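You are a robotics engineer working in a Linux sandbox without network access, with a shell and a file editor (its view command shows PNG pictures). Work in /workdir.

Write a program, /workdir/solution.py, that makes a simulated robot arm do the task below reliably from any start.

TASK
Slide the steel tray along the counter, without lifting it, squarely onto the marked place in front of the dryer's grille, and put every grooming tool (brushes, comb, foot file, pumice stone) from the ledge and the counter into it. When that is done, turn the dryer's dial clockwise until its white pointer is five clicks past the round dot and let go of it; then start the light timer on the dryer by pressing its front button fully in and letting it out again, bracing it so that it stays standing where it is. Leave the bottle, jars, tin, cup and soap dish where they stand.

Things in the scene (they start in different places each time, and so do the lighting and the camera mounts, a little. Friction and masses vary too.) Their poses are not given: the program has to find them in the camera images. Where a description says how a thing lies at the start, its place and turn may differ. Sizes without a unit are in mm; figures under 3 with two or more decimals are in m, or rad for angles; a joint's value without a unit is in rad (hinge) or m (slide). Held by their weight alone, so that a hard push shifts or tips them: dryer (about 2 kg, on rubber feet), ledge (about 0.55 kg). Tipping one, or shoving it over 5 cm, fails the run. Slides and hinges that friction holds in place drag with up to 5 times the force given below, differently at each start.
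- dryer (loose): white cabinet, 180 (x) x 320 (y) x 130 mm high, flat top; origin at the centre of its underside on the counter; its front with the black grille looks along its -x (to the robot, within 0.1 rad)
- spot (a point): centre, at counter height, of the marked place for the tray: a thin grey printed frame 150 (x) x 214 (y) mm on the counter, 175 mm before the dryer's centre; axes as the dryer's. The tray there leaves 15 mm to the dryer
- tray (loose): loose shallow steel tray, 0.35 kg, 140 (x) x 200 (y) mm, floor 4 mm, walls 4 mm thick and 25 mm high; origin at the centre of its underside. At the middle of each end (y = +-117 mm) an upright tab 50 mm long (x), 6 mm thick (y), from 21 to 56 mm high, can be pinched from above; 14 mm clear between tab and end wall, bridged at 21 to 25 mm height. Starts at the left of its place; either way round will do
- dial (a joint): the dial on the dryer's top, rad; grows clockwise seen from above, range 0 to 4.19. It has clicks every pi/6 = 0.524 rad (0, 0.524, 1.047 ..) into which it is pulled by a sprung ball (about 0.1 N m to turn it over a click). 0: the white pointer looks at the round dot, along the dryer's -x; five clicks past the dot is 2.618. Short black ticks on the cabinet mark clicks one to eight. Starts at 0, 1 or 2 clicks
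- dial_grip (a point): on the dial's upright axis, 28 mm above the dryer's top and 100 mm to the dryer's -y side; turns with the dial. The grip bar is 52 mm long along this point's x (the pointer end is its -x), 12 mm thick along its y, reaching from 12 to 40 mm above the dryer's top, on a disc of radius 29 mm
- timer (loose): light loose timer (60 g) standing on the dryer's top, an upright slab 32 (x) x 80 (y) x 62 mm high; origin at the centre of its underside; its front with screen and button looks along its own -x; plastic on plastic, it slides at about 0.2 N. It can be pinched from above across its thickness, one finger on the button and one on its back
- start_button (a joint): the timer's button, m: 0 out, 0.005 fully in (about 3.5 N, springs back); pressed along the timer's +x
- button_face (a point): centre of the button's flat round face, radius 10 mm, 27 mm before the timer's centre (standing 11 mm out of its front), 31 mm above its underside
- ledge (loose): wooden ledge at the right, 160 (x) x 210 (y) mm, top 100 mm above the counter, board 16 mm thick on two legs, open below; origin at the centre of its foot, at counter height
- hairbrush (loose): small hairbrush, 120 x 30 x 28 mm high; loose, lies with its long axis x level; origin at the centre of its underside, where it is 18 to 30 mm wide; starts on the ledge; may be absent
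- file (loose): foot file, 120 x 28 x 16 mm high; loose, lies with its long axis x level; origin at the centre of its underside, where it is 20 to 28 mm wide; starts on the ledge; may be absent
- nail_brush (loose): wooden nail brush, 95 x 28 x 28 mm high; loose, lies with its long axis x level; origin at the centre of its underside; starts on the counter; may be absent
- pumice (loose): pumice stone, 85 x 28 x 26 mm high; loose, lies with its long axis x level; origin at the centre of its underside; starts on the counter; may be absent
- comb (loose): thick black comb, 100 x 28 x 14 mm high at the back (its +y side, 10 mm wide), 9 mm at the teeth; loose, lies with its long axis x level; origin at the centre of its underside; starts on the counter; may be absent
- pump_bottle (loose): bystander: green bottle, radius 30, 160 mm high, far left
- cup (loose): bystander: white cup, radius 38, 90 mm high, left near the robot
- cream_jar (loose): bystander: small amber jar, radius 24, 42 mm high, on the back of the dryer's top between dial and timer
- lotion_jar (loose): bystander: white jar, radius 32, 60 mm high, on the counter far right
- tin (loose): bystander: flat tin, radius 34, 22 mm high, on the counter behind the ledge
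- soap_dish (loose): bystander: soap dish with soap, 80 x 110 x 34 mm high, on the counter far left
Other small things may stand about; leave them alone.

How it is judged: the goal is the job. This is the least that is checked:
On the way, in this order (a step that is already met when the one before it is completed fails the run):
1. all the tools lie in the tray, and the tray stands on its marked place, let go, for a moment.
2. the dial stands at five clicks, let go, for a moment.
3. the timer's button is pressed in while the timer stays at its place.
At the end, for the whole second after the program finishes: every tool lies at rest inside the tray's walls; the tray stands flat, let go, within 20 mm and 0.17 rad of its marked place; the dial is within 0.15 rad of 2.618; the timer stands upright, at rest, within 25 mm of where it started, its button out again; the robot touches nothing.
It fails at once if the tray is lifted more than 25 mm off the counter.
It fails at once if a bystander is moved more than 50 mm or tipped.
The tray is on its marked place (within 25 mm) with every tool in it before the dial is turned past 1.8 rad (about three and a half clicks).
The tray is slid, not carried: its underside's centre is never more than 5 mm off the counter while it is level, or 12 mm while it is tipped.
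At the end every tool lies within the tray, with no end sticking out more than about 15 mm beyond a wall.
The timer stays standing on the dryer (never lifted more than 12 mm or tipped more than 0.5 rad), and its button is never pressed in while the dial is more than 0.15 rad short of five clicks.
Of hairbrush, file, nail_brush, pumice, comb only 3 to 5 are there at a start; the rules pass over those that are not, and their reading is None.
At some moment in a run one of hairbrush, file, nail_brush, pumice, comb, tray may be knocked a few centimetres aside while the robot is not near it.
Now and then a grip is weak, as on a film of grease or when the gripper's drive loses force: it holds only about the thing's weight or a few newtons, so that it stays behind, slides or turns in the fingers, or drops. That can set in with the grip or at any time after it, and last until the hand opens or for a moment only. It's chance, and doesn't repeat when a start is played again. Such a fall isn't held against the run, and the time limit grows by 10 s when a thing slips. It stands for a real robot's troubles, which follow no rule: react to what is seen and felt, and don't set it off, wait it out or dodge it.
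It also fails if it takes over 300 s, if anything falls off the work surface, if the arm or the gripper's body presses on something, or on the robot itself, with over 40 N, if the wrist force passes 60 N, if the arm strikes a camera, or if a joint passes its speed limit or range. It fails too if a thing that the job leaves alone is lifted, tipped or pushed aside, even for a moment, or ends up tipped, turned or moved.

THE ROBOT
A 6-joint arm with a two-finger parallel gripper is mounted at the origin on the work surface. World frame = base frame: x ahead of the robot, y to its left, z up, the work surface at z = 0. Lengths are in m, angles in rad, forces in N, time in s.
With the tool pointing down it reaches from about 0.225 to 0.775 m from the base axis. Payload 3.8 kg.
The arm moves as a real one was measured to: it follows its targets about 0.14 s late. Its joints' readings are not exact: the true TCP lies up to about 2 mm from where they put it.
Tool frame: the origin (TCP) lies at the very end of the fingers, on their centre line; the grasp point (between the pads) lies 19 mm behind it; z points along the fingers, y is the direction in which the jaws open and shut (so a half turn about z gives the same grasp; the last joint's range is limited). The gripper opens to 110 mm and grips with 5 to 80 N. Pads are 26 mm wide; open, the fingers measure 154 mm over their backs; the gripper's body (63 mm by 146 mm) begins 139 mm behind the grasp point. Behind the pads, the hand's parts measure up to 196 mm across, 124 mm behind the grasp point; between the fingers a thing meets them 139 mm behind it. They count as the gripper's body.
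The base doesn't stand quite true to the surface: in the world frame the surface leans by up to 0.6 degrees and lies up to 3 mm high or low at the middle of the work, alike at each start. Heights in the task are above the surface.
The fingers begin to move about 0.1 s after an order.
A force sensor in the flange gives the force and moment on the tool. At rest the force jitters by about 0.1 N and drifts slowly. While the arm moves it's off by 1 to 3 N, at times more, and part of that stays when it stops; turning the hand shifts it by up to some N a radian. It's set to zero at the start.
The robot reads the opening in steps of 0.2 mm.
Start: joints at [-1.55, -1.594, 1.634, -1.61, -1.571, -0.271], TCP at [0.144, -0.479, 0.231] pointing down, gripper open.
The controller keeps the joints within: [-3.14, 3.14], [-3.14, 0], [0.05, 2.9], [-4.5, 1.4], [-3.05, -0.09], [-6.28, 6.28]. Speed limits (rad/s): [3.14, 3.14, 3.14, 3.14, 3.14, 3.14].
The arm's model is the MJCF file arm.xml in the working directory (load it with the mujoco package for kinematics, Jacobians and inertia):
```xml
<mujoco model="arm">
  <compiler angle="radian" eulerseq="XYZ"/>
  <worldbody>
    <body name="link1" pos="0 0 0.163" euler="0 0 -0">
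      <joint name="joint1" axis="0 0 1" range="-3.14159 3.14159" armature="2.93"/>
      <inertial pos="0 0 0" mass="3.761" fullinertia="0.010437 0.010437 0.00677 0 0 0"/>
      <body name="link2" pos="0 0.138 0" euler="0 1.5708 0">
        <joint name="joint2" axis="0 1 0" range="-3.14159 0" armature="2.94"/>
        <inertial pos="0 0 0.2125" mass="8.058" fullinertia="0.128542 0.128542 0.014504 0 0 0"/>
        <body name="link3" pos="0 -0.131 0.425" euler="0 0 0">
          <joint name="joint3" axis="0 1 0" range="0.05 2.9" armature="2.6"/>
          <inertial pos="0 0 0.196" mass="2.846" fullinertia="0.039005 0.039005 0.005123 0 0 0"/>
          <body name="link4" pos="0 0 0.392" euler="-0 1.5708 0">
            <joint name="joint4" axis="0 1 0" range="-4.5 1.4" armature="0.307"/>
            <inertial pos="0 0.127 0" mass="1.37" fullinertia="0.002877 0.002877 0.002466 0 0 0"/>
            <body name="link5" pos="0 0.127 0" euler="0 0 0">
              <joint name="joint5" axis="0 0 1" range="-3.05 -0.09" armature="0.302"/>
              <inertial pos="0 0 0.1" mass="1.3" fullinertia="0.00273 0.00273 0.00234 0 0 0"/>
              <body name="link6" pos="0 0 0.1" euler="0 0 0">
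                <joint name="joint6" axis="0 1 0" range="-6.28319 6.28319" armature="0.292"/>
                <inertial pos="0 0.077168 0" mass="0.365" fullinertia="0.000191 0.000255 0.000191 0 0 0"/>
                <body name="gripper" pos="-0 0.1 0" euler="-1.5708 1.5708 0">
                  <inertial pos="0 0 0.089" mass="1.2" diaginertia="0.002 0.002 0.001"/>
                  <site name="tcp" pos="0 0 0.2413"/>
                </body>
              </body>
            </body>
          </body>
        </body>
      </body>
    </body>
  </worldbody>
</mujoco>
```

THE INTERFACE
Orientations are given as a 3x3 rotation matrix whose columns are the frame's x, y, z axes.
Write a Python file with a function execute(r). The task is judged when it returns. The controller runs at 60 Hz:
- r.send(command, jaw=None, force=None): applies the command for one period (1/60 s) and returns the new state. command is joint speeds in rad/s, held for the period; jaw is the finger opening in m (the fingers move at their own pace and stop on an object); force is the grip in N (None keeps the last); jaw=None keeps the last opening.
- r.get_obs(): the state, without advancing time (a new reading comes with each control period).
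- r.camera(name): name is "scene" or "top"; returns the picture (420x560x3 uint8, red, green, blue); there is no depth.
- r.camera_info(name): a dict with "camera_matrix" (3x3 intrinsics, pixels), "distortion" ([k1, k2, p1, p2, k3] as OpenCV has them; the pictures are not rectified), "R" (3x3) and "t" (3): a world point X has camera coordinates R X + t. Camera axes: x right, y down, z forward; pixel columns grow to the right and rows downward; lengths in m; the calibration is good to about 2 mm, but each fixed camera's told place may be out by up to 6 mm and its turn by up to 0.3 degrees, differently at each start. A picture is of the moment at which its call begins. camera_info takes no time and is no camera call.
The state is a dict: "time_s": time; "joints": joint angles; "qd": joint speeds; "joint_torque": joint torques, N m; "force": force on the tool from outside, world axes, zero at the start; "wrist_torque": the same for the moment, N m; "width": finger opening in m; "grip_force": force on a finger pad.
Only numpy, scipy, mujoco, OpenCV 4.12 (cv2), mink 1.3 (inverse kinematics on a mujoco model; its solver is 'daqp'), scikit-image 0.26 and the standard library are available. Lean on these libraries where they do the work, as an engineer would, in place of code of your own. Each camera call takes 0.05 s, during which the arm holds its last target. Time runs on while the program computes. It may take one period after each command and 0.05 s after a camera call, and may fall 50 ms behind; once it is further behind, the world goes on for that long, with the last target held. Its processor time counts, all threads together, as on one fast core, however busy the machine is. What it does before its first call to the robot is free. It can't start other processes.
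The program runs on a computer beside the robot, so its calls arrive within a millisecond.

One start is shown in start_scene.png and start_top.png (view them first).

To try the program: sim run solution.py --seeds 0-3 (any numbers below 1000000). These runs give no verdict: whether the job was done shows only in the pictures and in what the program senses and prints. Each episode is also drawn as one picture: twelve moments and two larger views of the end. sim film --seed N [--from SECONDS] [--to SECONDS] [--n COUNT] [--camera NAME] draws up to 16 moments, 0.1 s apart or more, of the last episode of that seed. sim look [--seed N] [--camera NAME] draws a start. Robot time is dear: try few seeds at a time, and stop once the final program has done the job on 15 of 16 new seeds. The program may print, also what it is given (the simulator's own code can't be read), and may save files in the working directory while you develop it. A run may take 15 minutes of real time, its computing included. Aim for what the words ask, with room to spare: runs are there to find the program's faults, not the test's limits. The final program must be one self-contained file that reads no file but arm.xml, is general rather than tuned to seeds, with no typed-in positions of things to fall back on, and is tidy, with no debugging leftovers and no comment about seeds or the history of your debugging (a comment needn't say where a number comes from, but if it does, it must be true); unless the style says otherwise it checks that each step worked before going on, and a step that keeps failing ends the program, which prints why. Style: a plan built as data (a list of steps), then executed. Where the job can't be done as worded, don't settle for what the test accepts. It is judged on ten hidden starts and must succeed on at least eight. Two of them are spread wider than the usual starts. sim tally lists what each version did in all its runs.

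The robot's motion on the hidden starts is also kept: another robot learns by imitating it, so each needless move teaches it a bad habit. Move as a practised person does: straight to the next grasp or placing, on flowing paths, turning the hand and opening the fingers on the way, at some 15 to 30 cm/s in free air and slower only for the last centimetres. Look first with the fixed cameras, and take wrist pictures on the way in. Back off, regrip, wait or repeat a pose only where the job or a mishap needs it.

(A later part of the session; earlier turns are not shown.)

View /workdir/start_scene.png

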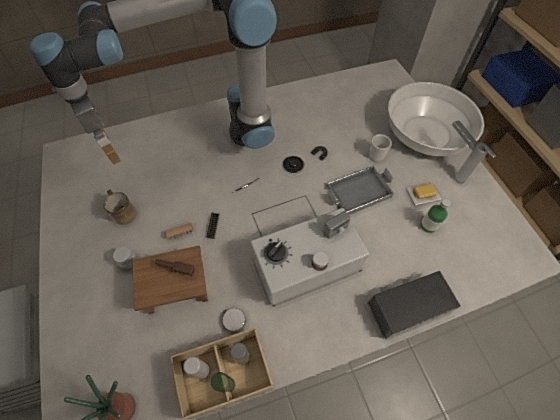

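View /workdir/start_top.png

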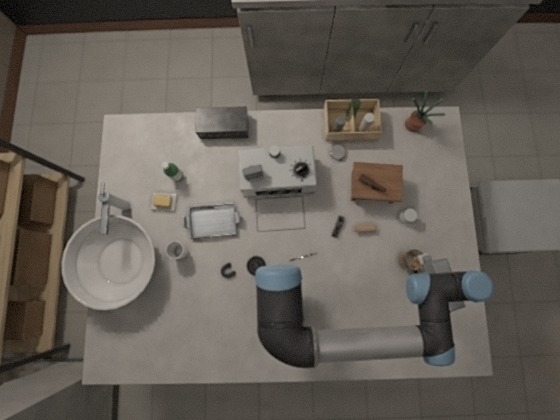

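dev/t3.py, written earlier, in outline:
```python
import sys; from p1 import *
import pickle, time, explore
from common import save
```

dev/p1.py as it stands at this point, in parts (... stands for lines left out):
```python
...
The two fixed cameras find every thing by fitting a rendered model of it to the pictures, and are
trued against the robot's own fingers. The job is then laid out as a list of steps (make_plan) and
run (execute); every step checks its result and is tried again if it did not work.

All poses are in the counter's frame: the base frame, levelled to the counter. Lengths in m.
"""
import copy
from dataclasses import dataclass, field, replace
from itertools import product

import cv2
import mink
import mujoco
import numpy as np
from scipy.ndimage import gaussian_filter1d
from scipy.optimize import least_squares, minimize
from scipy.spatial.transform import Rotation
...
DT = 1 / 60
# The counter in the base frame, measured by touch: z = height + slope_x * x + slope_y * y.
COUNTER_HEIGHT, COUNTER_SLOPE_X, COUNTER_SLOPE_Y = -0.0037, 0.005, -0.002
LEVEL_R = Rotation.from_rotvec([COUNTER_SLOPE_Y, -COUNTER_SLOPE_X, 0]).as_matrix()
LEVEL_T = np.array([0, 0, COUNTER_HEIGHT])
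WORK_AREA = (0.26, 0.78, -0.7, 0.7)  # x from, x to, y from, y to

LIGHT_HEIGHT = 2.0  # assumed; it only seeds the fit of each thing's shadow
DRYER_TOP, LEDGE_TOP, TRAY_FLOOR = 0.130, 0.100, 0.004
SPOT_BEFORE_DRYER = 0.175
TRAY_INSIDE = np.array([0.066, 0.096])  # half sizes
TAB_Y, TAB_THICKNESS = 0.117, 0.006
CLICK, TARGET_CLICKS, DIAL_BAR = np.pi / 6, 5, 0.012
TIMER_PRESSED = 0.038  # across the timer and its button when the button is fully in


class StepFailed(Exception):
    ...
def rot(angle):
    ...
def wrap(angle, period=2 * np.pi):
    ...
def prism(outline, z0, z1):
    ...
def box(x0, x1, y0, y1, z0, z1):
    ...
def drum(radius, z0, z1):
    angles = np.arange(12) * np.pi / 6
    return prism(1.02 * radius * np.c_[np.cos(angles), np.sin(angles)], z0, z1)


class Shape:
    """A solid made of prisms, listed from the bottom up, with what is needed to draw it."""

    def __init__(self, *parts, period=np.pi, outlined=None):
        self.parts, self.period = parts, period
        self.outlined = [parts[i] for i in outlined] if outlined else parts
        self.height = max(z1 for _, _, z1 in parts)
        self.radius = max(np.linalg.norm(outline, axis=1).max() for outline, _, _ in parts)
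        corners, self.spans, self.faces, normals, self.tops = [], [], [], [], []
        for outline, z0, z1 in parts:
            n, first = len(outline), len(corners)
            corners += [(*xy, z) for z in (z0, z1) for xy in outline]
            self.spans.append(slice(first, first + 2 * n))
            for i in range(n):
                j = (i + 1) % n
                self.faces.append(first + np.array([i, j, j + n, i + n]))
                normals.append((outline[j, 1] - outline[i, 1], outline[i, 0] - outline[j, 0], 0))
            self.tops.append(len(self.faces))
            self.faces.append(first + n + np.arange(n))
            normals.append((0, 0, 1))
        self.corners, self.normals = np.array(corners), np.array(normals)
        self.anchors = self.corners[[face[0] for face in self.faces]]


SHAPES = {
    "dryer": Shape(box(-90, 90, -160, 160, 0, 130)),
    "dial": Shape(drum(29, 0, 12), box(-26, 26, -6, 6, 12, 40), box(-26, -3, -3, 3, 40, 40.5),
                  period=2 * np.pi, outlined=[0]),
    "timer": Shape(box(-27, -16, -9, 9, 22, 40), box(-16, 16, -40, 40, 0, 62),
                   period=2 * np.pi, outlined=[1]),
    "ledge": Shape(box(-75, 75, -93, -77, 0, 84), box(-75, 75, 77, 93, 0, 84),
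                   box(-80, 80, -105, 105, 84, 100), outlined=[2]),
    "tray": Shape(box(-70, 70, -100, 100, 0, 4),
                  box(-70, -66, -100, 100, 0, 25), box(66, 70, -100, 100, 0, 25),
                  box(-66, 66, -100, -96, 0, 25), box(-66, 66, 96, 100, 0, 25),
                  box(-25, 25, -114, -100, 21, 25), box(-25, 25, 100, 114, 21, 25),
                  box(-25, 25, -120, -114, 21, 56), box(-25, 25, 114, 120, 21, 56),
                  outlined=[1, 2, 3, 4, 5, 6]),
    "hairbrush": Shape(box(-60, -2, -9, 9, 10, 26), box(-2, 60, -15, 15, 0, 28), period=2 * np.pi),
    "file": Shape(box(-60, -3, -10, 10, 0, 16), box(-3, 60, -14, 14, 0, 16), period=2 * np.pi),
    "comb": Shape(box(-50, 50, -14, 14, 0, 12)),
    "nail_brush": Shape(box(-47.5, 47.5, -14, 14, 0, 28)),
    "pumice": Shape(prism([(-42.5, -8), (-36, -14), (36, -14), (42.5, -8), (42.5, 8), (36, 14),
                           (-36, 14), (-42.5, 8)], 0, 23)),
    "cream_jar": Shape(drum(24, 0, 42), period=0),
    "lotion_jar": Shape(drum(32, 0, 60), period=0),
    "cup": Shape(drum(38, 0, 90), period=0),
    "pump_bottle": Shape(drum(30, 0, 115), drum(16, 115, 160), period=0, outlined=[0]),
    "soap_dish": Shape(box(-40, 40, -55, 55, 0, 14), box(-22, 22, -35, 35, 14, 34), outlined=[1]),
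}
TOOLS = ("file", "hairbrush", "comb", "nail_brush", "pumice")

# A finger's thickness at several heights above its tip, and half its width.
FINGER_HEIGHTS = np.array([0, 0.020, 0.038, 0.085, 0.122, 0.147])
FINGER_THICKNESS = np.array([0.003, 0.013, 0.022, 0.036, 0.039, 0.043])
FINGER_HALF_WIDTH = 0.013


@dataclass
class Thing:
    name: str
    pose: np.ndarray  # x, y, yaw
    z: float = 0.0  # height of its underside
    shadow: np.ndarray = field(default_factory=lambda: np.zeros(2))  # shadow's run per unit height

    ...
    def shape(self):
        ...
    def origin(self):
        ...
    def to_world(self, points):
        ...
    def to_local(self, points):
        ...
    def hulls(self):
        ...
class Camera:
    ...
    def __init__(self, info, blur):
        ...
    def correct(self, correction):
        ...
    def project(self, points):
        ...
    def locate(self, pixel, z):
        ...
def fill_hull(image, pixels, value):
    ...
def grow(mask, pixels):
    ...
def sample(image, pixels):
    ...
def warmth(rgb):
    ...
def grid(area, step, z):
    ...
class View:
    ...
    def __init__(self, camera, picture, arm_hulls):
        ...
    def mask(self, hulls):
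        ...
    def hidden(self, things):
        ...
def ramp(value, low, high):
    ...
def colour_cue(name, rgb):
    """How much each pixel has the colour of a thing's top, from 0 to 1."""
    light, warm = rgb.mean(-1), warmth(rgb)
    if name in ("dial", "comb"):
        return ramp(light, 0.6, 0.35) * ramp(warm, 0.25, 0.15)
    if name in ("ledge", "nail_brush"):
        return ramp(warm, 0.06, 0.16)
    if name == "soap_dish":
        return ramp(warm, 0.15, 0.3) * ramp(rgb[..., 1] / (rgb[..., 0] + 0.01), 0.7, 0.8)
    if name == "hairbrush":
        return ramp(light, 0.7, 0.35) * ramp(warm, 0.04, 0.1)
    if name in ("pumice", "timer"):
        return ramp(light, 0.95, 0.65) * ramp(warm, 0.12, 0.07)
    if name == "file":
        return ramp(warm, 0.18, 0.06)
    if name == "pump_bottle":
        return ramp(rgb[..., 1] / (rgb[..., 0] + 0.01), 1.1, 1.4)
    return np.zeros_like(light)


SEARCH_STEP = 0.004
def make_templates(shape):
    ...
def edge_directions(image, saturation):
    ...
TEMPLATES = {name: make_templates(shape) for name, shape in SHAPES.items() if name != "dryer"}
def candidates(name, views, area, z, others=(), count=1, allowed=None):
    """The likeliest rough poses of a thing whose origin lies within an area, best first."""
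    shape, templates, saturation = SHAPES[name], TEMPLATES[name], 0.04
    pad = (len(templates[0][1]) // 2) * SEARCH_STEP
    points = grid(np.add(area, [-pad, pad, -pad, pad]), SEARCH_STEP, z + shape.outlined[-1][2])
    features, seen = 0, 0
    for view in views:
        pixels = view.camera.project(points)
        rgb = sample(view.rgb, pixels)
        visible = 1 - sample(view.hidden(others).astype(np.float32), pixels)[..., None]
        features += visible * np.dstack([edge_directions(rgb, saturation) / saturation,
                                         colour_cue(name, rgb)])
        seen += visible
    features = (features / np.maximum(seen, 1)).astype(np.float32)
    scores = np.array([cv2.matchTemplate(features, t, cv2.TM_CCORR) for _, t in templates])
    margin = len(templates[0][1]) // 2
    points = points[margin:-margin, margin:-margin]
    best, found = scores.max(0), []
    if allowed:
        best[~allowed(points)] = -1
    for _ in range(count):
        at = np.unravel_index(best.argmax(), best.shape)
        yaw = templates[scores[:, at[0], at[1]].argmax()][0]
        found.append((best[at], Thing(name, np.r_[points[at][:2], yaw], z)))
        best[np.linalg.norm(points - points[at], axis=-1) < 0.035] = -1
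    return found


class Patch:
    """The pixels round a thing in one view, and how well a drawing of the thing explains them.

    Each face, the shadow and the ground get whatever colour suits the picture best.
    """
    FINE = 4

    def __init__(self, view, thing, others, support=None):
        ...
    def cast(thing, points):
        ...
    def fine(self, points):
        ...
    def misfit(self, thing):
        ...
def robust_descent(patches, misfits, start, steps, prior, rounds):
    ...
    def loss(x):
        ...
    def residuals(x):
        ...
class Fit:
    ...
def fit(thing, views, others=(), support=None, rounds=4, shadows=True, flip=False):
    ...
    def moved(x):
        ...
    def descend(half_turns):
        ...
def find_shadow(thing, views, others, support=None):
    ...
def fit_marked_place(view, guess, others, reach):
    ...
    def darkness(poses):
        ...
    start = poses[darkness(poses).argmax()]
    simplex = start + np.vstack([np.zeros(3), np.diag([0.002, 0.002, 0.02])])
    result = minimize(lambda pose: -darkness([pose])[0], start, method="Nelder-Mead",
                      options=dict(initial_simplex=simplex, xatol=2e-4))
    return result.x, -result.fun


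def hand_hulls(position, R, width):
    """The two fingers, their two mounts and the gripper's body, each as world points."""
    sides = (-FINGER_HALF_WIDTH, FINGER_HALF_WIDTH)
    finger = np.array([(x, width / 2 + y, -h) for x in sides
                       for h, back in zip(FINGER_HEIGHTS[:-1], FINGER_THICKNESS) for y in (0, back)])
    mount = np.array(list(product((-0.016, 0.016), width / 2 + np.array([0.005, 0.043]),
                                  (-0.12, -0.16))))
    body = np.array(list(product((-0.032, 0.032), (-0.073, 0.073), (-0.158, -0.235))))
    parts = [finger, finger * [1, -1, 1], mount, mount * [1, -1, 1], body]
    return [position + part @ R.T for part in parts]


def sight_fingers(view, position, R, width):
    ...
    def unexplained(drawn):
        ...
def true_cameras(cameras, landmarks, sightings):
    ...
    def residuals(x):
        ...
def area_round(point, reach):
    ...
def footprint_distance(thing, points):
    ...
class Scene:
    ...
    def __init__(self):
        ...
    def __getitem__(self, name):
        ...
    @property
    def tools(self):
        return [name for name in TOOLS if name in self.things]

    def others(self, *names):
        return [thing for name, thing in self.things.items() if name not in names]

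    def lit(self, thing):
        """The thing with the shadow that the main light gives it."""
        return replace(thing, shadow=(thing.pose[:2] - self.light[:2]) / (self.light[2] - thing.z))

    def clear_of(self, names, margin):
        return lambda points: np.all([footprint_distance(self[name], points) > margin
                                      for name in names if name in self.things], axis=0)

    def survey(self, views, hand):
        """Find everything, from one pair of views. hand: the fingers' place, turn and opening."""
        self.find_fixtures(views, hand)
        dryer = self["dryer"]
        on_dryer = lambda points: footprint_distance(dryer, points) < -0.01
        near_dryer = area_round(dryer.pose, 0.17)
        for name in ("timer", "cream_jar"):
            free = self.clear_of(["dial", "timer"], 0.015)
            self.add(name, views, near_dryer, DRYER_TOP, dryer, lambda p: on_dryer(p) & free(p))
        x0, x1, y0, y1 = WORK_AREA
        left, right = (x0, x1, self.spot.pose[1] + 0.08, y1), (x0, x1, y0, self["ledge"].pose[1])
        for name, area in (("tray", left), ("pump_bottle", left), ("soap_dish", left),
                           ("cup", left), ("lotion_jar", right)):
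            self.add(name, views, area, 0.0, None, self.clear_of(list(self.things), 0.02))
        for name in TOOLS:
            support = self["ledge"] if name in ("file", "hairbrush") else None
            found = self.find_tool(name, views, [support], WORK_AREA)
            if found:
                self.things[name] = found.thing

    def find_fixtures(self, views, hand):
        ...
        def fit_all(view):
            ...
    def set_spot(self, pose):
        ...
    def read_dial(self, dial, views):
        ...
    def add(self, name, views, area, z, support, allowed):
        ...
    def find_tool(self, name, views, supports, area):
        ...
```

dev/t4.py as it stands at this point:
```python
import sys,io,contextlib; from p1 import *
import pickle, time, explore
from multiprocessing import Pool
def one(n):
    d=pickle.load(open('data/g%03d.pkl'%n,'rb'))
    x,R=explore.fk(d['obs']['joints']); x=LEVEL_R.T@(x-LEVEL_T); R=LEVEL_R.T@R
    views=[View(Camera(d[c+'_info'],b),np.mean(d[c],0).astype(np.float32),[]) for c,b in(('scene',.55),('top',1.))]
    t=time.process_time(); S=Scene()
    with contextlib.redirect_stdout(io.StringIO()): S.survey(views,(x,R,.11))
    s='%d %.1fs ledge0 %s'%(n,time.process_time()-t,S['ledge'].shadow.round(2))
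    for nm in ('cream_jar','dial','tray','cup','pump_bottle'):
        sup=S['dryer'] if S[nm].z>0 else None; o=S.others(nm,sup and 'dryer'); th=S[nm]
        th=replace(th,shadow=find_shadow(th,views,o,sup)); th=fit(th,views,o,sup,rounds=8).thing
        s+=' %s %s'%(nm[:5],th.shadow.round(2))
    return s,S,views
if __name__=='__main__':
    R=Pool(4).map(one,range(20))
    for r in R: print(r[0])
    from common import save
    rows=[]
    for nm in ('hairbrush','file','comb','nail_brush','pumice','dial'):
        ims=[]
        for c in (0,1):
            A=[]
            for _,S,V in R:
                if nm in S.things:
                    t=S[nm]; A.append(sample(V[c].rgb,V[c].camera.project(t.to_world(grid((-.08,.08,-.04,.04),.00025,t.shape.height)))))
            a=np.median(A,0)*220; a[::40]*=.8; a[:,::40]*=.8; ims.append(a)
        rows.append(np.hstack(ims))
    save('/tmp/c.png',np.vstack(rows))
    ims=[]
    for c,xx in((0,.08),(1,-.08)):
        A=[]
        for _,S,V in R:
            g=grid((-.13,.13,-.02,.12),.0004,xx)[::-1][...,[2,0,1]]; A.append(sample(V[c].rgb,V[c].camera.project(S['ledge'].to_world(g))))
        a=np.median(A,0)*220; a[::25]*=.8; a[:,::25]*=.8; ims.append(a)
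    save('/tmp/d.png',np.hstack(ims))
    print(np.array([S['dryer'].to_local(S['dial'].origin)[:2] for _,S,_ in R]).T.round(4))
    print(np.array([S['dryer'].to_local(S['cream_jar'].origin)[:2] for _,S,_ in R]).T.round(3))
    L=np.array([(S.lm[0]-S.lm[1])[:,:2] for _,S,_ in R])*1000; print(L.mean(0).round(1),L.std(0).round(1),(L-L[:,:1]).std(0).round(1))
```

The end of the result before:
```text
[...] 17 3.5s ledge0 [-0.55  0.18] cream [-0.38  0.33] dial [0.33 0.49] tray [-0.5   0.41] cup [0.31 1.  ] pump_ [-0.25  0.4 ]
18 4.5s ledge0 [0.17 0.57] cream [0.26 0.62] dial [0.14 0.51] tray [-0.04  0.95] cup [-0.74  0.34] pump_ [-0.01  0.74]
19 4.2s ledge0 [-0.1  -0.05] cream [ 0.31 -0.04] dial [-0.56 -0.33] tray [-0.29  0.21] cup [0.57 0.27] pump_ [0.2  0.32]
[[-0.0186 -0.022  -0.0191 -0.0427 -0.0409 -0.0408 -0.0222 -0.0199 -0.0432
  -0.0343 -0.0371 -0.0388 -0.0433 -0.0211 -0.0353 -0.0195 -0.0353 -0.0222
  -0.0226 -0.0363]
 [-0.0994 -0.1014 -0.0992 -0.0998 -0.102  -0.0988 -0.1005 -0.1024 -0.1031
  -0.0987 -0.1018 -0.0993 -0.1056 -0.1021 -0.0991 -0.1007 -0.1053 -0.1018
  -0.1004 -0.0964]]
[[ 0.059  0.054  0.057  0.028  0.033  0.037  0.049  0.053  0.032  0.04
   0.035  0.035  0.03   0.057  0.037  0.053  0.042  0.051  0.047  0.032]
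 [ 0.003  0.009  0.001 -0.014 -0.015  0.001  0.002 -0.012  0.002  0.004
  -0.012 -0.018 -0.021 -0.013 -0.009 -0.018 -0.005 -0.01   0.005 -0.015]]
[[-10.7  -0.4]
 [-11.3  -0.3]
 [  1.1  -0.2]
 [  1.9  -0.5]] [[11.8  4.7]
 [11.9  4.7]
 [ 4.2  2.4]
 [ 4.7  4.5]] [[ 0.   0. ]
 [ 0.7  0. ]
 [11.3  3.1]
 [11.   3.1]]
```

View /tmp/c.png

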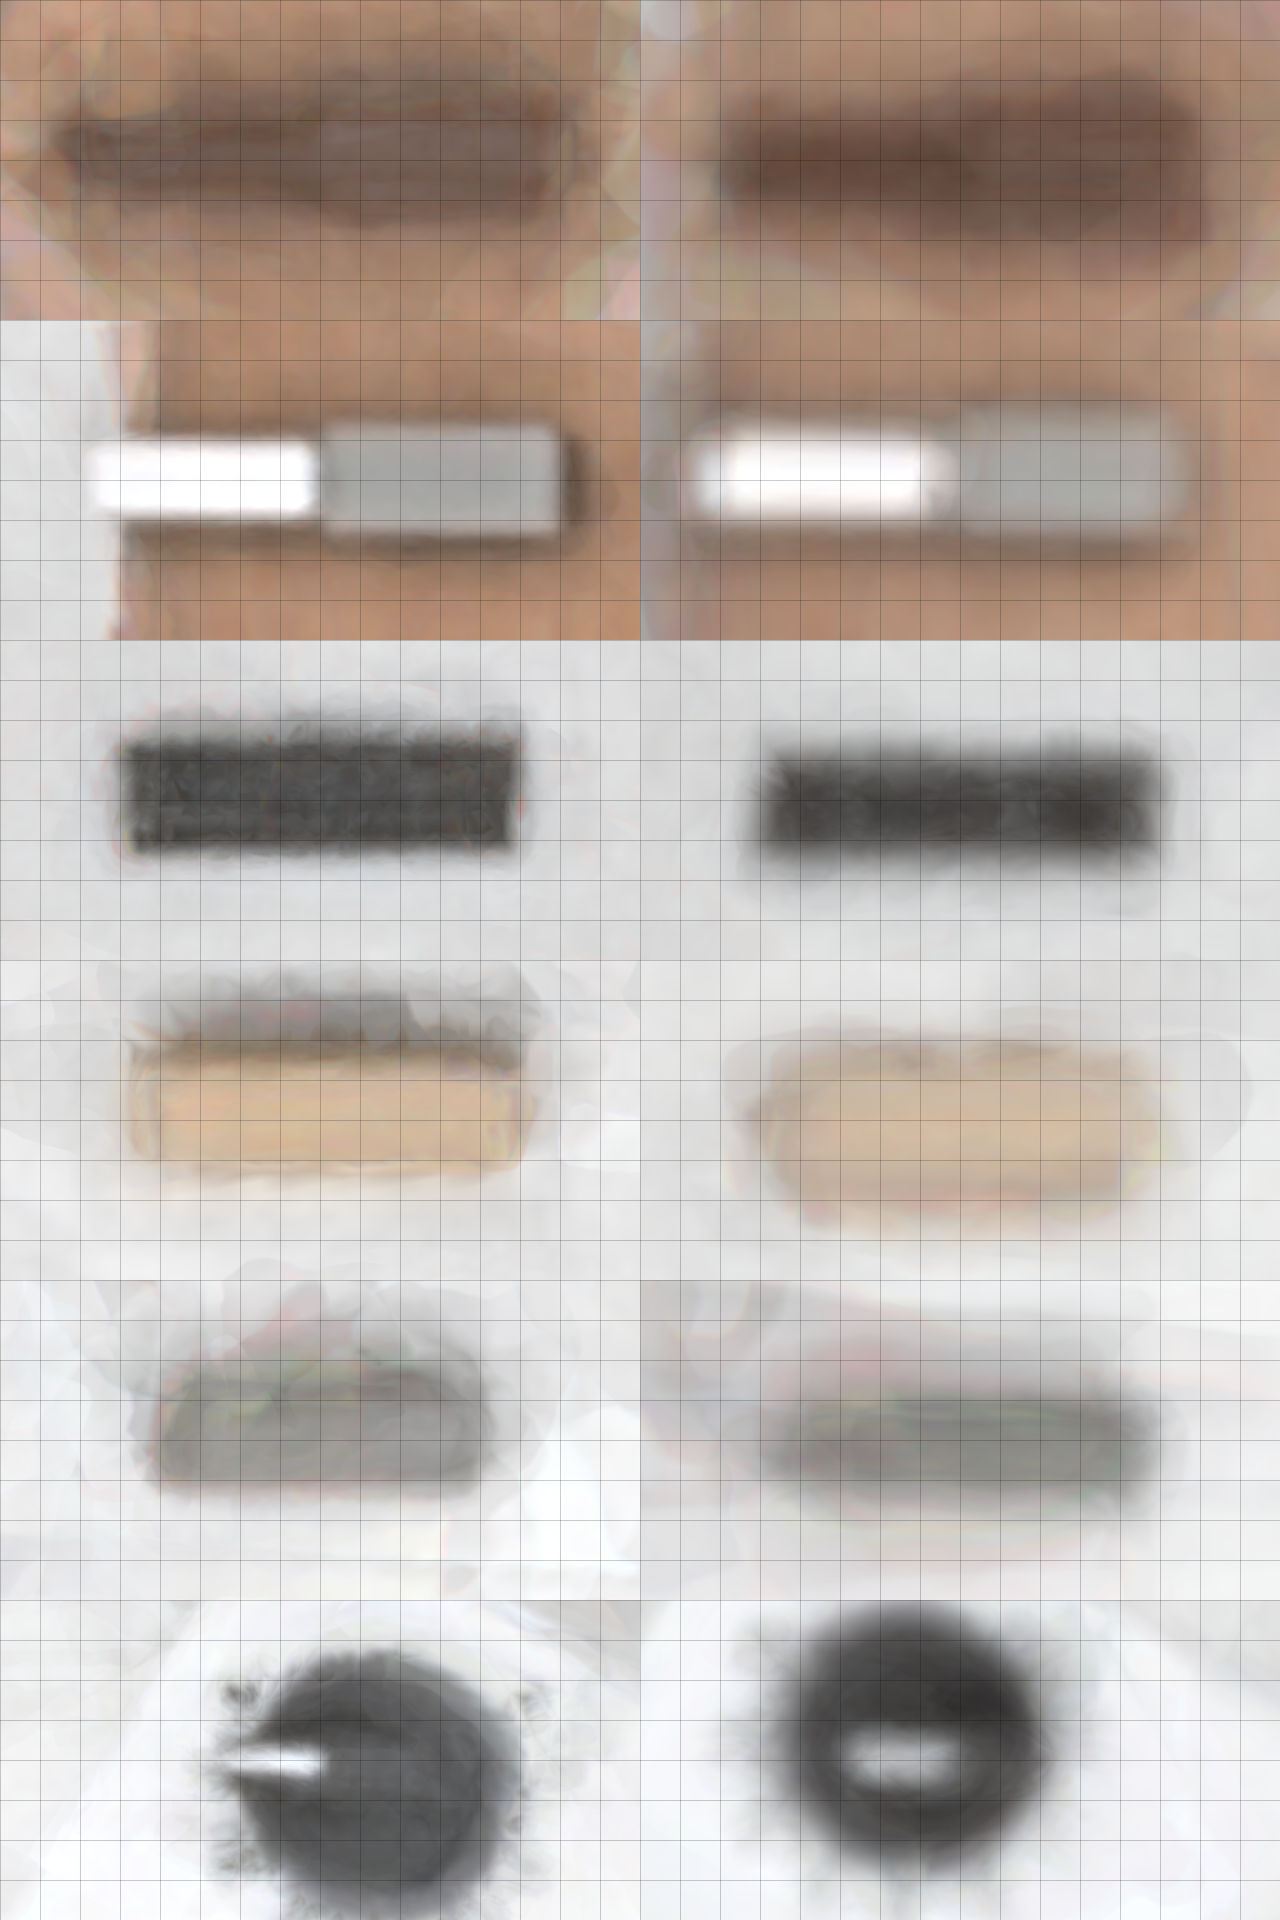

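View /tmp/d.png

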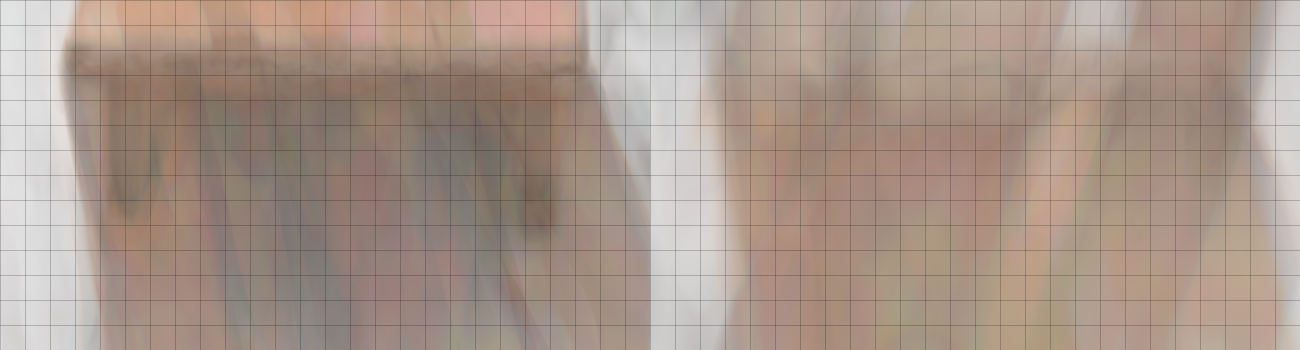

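```bash
cd /workdir; export OPENBLAS_NUM_THREADS=1 OMP_NUM_THREADS=1; python - <<'E'
s=open('dev/p1.py').read()
def cut(s,a,b,new): i=s.index(a); j=s.index(b,i) if b else len(s); return s[:i]+new+s[j:]
s=s.replace("LIGHT_HEIGHT = 2.0  # assumed; it only seeds the fit of each thing's shadow\n","")
s=s.replace("SPOT_BEFORE_DRYER = 0.175\n","SPOT_ON_DRYER, DIAL_ON_DRYER = np.array([-0.175, 0, 0]), np.array([-0.020, -0.100, DRYER_TOP])\n")
s=s.replace("    shadow: np.ndarray = field(default_factory=lambda: np.zeros(2))  # shadow's run per unit height\n","").replace("dataclass, field, replace","dataclass, replace")
s=s.replace("box(-60, -3, -10, 10, 0, 16), box(-3, 60, -14, 14, 0, 16)","box(-60, 0, -10, 10, 0, 16), box(0, 60, -14, 14, 0, 16)")
s=s.replace('''box(-27, -16, -9, 9, 22, 40), box(-16, 16, -40, 40, 0, 62),''','''box(-27, -16, -9, 9, 22, 40), box(-16, 16, -40, 40, 0, 62),''')
s=cut(s,"class Patch:","def hand_hulls",'''def cast(points, light, z):
    """Where a light throws the shadows of points on the level plane at height z."""
    return points + (points - light) * (points[..., 2:] - z) / (light[..., 2:] - points[..., 2:])


class Patch:
    """The pixels round a thing in one view, and how well a drawing of the thing explains them.

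    Each face, the shadow and the ground get whatever colour suits the picture best.
    """
    FINE = 4
    NOISE = 0.05

    def __init__(self, view, thing, light, others, support):
        self.camera, self.light = view.camera, light
        hulls = thing.hulls()
        body = view.mask(hulls)
        x, y, w, h = cv2.boundingRect(body)
        x, y, w, h = max(x - 5, 0), max(y - 5, 0), w + 10, h + 10
        window = np.s_[y:y + h, x:x + w]
        body, hidden = body[window], view.hidden(others)[window]
        self.corner, self.size = np.array([x, y]), body.shape
        self.visible = (body > hidden).sum() / max(body.sum(), 1)
        self.used = grow(body, 5) > hidden
        self.rgb = view.rgb[window][self.used].astype(float)
        self.weight = np.ones(len(self.rgb))
        self.slopes = np.argwhere(self.used) / self.size - 0.5
        self.cells = np.kron(np.arange(body.size).reshape(self.size), np.ones((self.FINE,) * 2, int))
        self.ground = np.zeros(self.cells.shape, np.uint8)
        if support:
            level = support.to_world(support.shape.corners[support.shape.faces[support.shape.deck]])
            fill_hull(self.ground, self.fine(level), 1)

    def fine(self, points):
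        return (self.camera.project(points) - self.corner + 0.5) * self.FINE - 0.5

    def misfit(self, thing):
        """The picture less the drawing (of the bare ground if thing is None), in units of noise."""
        labels, shown = self.ground.copy(), []
        if thing:
            shape, corners = thing.shape, thing.to_world(thing.shape.corners)
            shadow = self.fine(cast(corners, self.light, thing.z))
            for span in shape.spans:
                fill_hull(labels, shadow[span], 2)
            pixels = np.round(self.fine(corners) * 16).astype(np.int32)
            towards_eye = thing.to_local(self.camera.eye) - shape.anchors
            shown = np.flatnonzero((towards_eye * shape.normals).sum(1) > 0)
            for label, face in enumerate(shown, 3):
                cv2.fillConvexPoly(labels, pixels[shape.faces[face]], label, shift=4)
        n = len(shown) + 3
        cover = np.bincount((self.cells * n + labels).ravel(), minlength=self.used.size * n)
        cover = cover.reshape(*self.size, n).astype(np.float32) / self.FINE ** 2
        cover = cv2.GaussianBlur(cover, (5, 5), self.camera.blur)[self.used]
        basis = np.hstack([cover, cover[:, :2].sum(1, keepdims=True) * self.slopes])
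        weighted, mean = basis.T * self.weight, self.rgb.mean(0)
        colours = np.linalg.solve(weighted @ basis + 0.1 * np.eye(n + 2),
                                  weighted @ (self.rgb - mean))
        if thing:
            self.top_colours = mean + colours[3 + np.searchsorted(shown, thing.shape.tops)]
        return (self.rgb - mean - basis @ colours) / (self.NOISE * 3 ** 0.5)


@dataclass
class Fit:
    thing: Thing
    gain: float  # how much better the picture is explained with the thing than without
    loss: float  # what is left unexplained, per pixel
    colours: np.ndarray  # of the top of each part
    visible: float


def fit(thing, views, light, others=(), support=None, rounds=4, flip=False):
    """Refine a thing's pose by Gauss-Newton steps on a Cauchy loss; None if no view shows it."""
    patches = [Patch(view, thing, light, others, support) for view in views]
    patches = [patch for patch in patches if patch.visible > 0.3]
    if not patches:
        return None
    steps = np.diag([0.0015, 0.0015, 0.002 / thing.shape.radius])[:3 if thing.shape.period else 2]
    splits = np.cumsum([len(patch.rgb) for patch in patches])[:-1]

    def misfit(pose):
        return np.vstack([patch.misfit(replace(thing, pose=pose)) for patch in patches])

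    def loss(errors):
        return np.log1p((errors ** 2).sum(1)).sum()

    def descend(pose):
        errors = misfit(pose)
        for turn in range(rounds):
            weight, sign = 1 / (1 + (errors ** 2).sum(1)), (-1) ** turn
            for patch, part in zip(patches, np.split(weight, splits)):
                patch.weight = part
            errors, root = misfit(pose), np.sqrt(weight)[:, None]
            slopes = np.array([(root * (misfit(pose + sign * d) - errors)).ravel() for d in steps])
            move = -sign * np.linalg.lstsq(slopes.T, (root * errors).ravel(), rcond=None)[0]
            move = move @ steps / max(1, np.abs(move).max() / 2)
            trials = [(pose + k * move, misfit(pose + k * move)) for k in (1, 2.5)]
            pose, errors = min(trials + [(pose, errors)], key=lambda trial: loss(trial[1]))
        colours = np.average([p.top_colours for p in patches], 0, [p.visible ** 2 for p in patches])
        return Fit(replace(thing, pose=pose), bare - loss(errors), loss(errors) / len(errors),
                   colours, max(patch.visible for patch in patches))

    bare = loss(np.vstack([patch.misfit(None) for patch in patches]))
    return max((descend(thing.pose + [0, 0, k * np.pi]) for k in range(1 + flip)),
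               key=lambda result: result.gain)


def best_of(score, options, steps):
    """The option with the highest score, polished; score takes many options at once."""
    start = options[score(options).argmax()]
    simplex = start + np.vstack([0 * start, np.diag(steps)])
    return minimize(lambda x: -score(x[None])[0], start, method="Nelder-Mead",
                    options=dict(initial_simplex=simplex, maxfev=70)).x


def rectangle(half_x, half_y, count):
    """Points round a level rectangle, and the outward direction at each."""
    along = np.linspace(-0.95, 0.95, count)[:, None]
    outward = np.repeat([[1, 0, 0], [0, 1, 0], [-1, 0, 0], [0, -1, 0]], count, axis=0)
    points = outward + np.tile(along, (4, 1)) * (outward @ rot(np.pi / 2))
    return points * [half_x, half_y, 0], outward


def find_light(views, things):
    """The place of the main light: the one that explains the shadows of some box-like things."""
    rims, outward = [], []
    for thing in things:
        points, normals = rectangle(*np.abs(thing.shape.corners[:, :2]).max(0), 12)
        rims.append(thing.to_world(points + [0, 0, thing.shape.height]))
        outward.append(normals @ rot(thing.pose[2]).T)
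    rims, outward = np.vstack(rims), np.vstack(outward) * 0.007
    pictures = [np.where(view.hidden(things), np.nan, cv2.blur(view.rgb.mean(-1), (2, 2)))
                .astype(np.float32) for view in views]

    def lights(options):
        run, height = options[:, :2], np.clip(options[:, 2:], 0.9, 2.5)
        return np.c_[rims[:, :2].mean(0) - run * height, height]

    def contrast(options):
        edges, total = cast(rims, lights(options)[:, None], 0.0), 0
        for view, picture in zip(views, pictures):
            lit, shaded = (sample(picture, view.camera.project(edges + k * outward)) for k in (1, -1))
            total += np.nansum(np.clip(lit - shaded, -0.15, 0.15), axis=1)
        return total

    runs = np.arange(-1, 1.01, 0.07)
    return lights(best_of(contrast, np.array(list(product(runs, runs, [1.4]))), [0.04, 0.04, 0.3])[None])[0]


def fit_marked_place(view, guesses, others):
    """The pose of the printed frame: the one, near some guess, that puts it on thin dark lines."""
    ridges = cv2.morphologyEx(view.rgb.mean(-1), cv2.MORPH_BLACKHAT, np.ones((5, 5), np.uint8))
    ridges = cv2.GaussianBlur(np.minimum(ridges, 0.3), (0, 0), 0.8) * (1 - view.hidden(others))
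    outline = rectangle(0.075, 0.107, 30)[0]
    outline = outline[outline[:, 0] < 0.06]  # the far side is too near the dryer's dark foot

    def darkness(poses):
        points = np.array([outline @ rot(yaw).T + [x, y, 0] for x, y, yaw in poses])
        return sample(ridges, view.camera.project(points)).mean(1)

    shifts = np.array(list(product(*[np.linspace(-0.009, 0.009, 7)] * 2, [0])))
    return best_of(darkness, (np.array(guesses)[:, None] + shifts).reshape(-1, 3), [0.002, 0.002, 0.02])


''')
s=s.replace("def __init__(self, *parts, period=np.pi, outlined=None):","def __init__(self, *parts, period=np.pi, outlined=None, deck=-1):")
s=s.replace("        self.corners, self.normals = np.array","        self.deck = self.tops[deck]\n        self.corners, self.normals = np.array").replace("outlined=[1, 2, 3, 4, 5, 6])","outlined=[1, 2, 3, 4, 5, 6], deck=0)")
s=s.replace("axis=-1) < 0.035] = -1","axis=-1) < 0.016] = -1")
s=s.replace('''    if name in ("pumice", "timer"):
''','''    if name == "timer":
        return ramp(light, 0.95, 0.75) * ramp(warm, 0.02, -0.02)
    if name == "pumice":
''')
s=cut(s,"    def lit(self","    def clear_of","")
s=cut(s,"    def survey(",None,'''    def refine(self, thing, views, support=None, **options):
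        others = self.others(thing.name, support and support.name)
        return fit(thing, views, self.light, others, support, **options)

    def survey(self, views, hand):
        """Find everything, from one pair of views. hand: the fingers' place, turn and opening."""
        self.find_fixtures(views, hand)
        dryer, ledge = self["dryer"], self["ledge"]
        for name, tries in (("timer", 4), ("cream_jar", 2)):
            free = self.clear_of(["dial", "timer"], 0.015)
            self.add(name, views, area_round(dryer.pose, 0.17), tries, dryer,
                     lambda points: free(points) & (footprint_distance(dryer, points) < -0.01))
        x0, x1, y0, y1 = WORK_AREA
        left, right = (x0, x1, self.spot.pose[1] + 0.08, y1), (x0 + 0.05, x1 - 0.1, y0, ledge.pose[1])
        for name, area, tries in (("tray", left, 1), ("pump_bottle", left, 1), ("soap_dish", left, 1),
                                  ("cup", (x0 - 0.08, *left[1:]), 1), ("lotion_jar", right, 3)):
            self.add(name, views, area, tries, None, self.clear_of(list(self.things), 0.02))
        for name in TOOLS:
            support = ledge if name in ("file", "hairbrush") else None
            found = self.find_tool(name, views, [support], WORK_AREA)
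            if found:
                self.things[name] = found.thing

    def find_fixtures(self, views, hand):
        """Find the dial, the marked place, the dryer and the ledge, truing the cameras on them."""
        scene, top = views
        x0, x1, y0, y1 = WORK_AREA
        dial = candidates("dial", [top], (0.45, x1, -0.35, 0.2), DRYER_TOP)[0][1]
        guesses = [np.r_[(dial.origin + rot(yaw) @ (SPOT_ON_DRYER - DIAL_ON_DRYER))[:2], yaw]
                   for yaw in np.arange(-0.2, 0.2, 0.015)]
        self.set_spot(fit_marked_place(top, guesses, []))
        ledge = candidates("ledge", views, (x0, x1, y0, self.spot.pose[1] - 0.15), 0.0)[0][1]
        dryer = self["dryer"]
        self.light = find_light(views, [dryer, ledge])
        dial = self.read_dial(self.refine(dial, [top], dryer).thing, [top])[1]

        def landmarks(view):
            frame = Thing("spot", fit_marked_place(view, [self.spot.pose], [dryer]))
            return [frame.to_world([-0.075, -0.107, 0]), frame.to_world([-0.075, 0, 0]),
                    self.refine(dial, [view], dryer, rounds=6).thing.to_world([0, 0, 0.02]),
                    self.refine(ledge, [view]).thing.to_world([0, 0, LEDGE_TOP])]

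        fingers = sight_fingers(scene, *hand)
        self.lm = np.array([landmarks(v) for v in views]); self.fingers = fingers
        self.res = true_cameras([scene.camera, top.camera], np.swapaxes(self.lm, 0, 1),
                     [(scene.camera, *fingers)] if fingers else [])
        self.set_spot(fit_marked_place(top, [self.spot.pose], [dryer]))
        self.things["ledge"] = self.refine(ledge, views).thing
        self.light = find_light(views, self.others())
        self.clicks, self.things["dial"] = self.read_dial(self.refine(dial, views, dryer).thing, views)

    def set_spot(self, pose):
        self.spot = Thing("tray", pose)
        self.things["dryer"] = Thing("dryer", np.r_[self.spot.to_world(-SPOT_ON_DRYER)[:2], pose[2]])

    def read_dial(self, dial, views):
        """(clicks, dial): the click at which the white pointer stands; None if it is hidden."""
        options = [replace(dial, pose=np.r_[dial.pose[:2], self.spot.pose[2] - clicks * CLICK])
                   for clicks in range(9)]
        fits = [self.refine(option, views, self["dryer"], rounds=0) for option in options]
        if not all(fits) or fits[0].visible < 0.7:
            return None, dial
        clicks = int(np.argmin([f.loss for f in fits]))
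        return clicks, options[clicks]

    def add(self, name, views, area, tries, support, allowed):
        """Find a thing that is sure to be there."""
        z, others = support.shape.height if support else 0.0, self.others(support and support.name)
        fits = [self.refine(thing, views, support, rounds=4 if name in ("timer", "tray") else 2, flip=name == "timer")
                for _, thing in candidates(name, views, area, z, others, tries, allowed)]
        if name in('timer','lotion_jar'): print(name, [(f.thing.pose.round(3).tolist(), round(f.gain), round(f.loss,2)) for f in fits if f])
        self.things[name] = max(filter(None, fits), key=lambda result: result.gain).thing

    def find_tool(self, name, views, supports, area):
        """The best fit that looks like the tool, on any of the supports (None is the counter)."""
        fits = []
        for support in supports:
            others = self.others(name, support and support.name)
            if support:
                z = LEDGE_TOP if support.name == "ledge" else TRAY_FLOOR
                where = area_round(support.pose, support.shape.radius)
                allowed = lambda points: footprint_distance(support, points) < 0
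            else:
                z, where = 0.0, area
                allowed = self.clear_of([t.name for t in others if t.name != "ledge"], 0.005)
            for score, thing in candidates(name, views, where, z, others, 2, allowed):
                if score > 0.3:
                    result = self.refine(thing, views, support, flip=thing.shape.period > np.pi)
                    if result:
                        c = result.colours
                        print("   ", name, round(score, 2), result.thing.pose.round(3), "gain %d loss %.2f vis %.2f" % (result.gain, result.loss, result.visible), c.mean(1).round(2), warmth(c).round(2))
                        fits.append((score, result))
        return max(fits, key=lambda f: f[1].gain)[1] if fits and max(f[0] for f in fits) > (0.48 if name=="hairbrush" else 0.72) else None
''')
open('dev/p1.py','w').write(s)
t=open('dev/t4.py').read()
t=cut(t,"    with contextlib","    return s,S",'''    b=io.StringIO()
    with contextlib.redirect_stdout(b): S.survey(views,(x,R,.11))
    s='== %d %.1fs light %s clicks %s fingers %s tools %s\\n'%(n,time.process_time()-t,S.light.round(2),S.clicks,S.fingers is not None,S.tools)+b.getvalue()[:-1]
''')
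t=t.replace("grid((-.13,.13,-.02,.12),.0004,xx)[::-1][...,[2,0,1]]; A.append(sample(V[c].rgb,V[c].camera.project(S['ledge'].to_world(g))))","grid((-.13,.13,-.02,.12),.0004,xx)[::-1][...,[2,0,1]]; L=S['ledge']; L=replace(L,pose=np.r_[L.pose[:2],wrap(L.pose[2],np.pi)]); A.append(sample(V[c].rgb,V[c].camera.project(L.to_world(g))))")
t+='''
    from t3 import overlay
    def crop(S,V,nm,r,sc):
        out=[]
        for v in V:
            c=np.round(v.camera.project(S[nm].origin+[0,0,S[nm].shape.height/2])).astype(int)-r
            a=cv2.resize(v.rgb[c[1]:c[1]+2*r,c[0]:c[0]+2*r]*(300 if nm=='hairbrush' else 190),None,fx=sc,fy=sc,interpolation=cv2.INTER_CUBIC)
            a=cv2.resize(a,(2*r*sc,)*2)
            for t in S.things.values():
                for f in t.shape.tops:
                    p=t.to_world(t.shape.corners[t.shape.faces[f]])
                    cv2.polylines(a,[((v.camera.project(p)-c+.5)*sc*16-8).astype(np.int32)],1,(0,0,255),1,8,4)
            out.append(a)
        return np.hstack(out)
    for nm,r,sc in (('timer',25,5),('hairbrush',25,5),('tray',42,3),('lotion_jar',25,4),('pumice',25,5)):
        ims=[crop(S,V,nm,r,sc) if nm in S.things else np.zeros((2*r*sc,4*r*sc,3)) for _,S,V in R]
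        save('/tmp/%s.png'%nm,np.vstack([np.hstack(ims[i:i+4]) for i in range(0,len(ims),4)]))
'''
open('dev/t4.py','w').write(t)
E
python dev/t4.py
```

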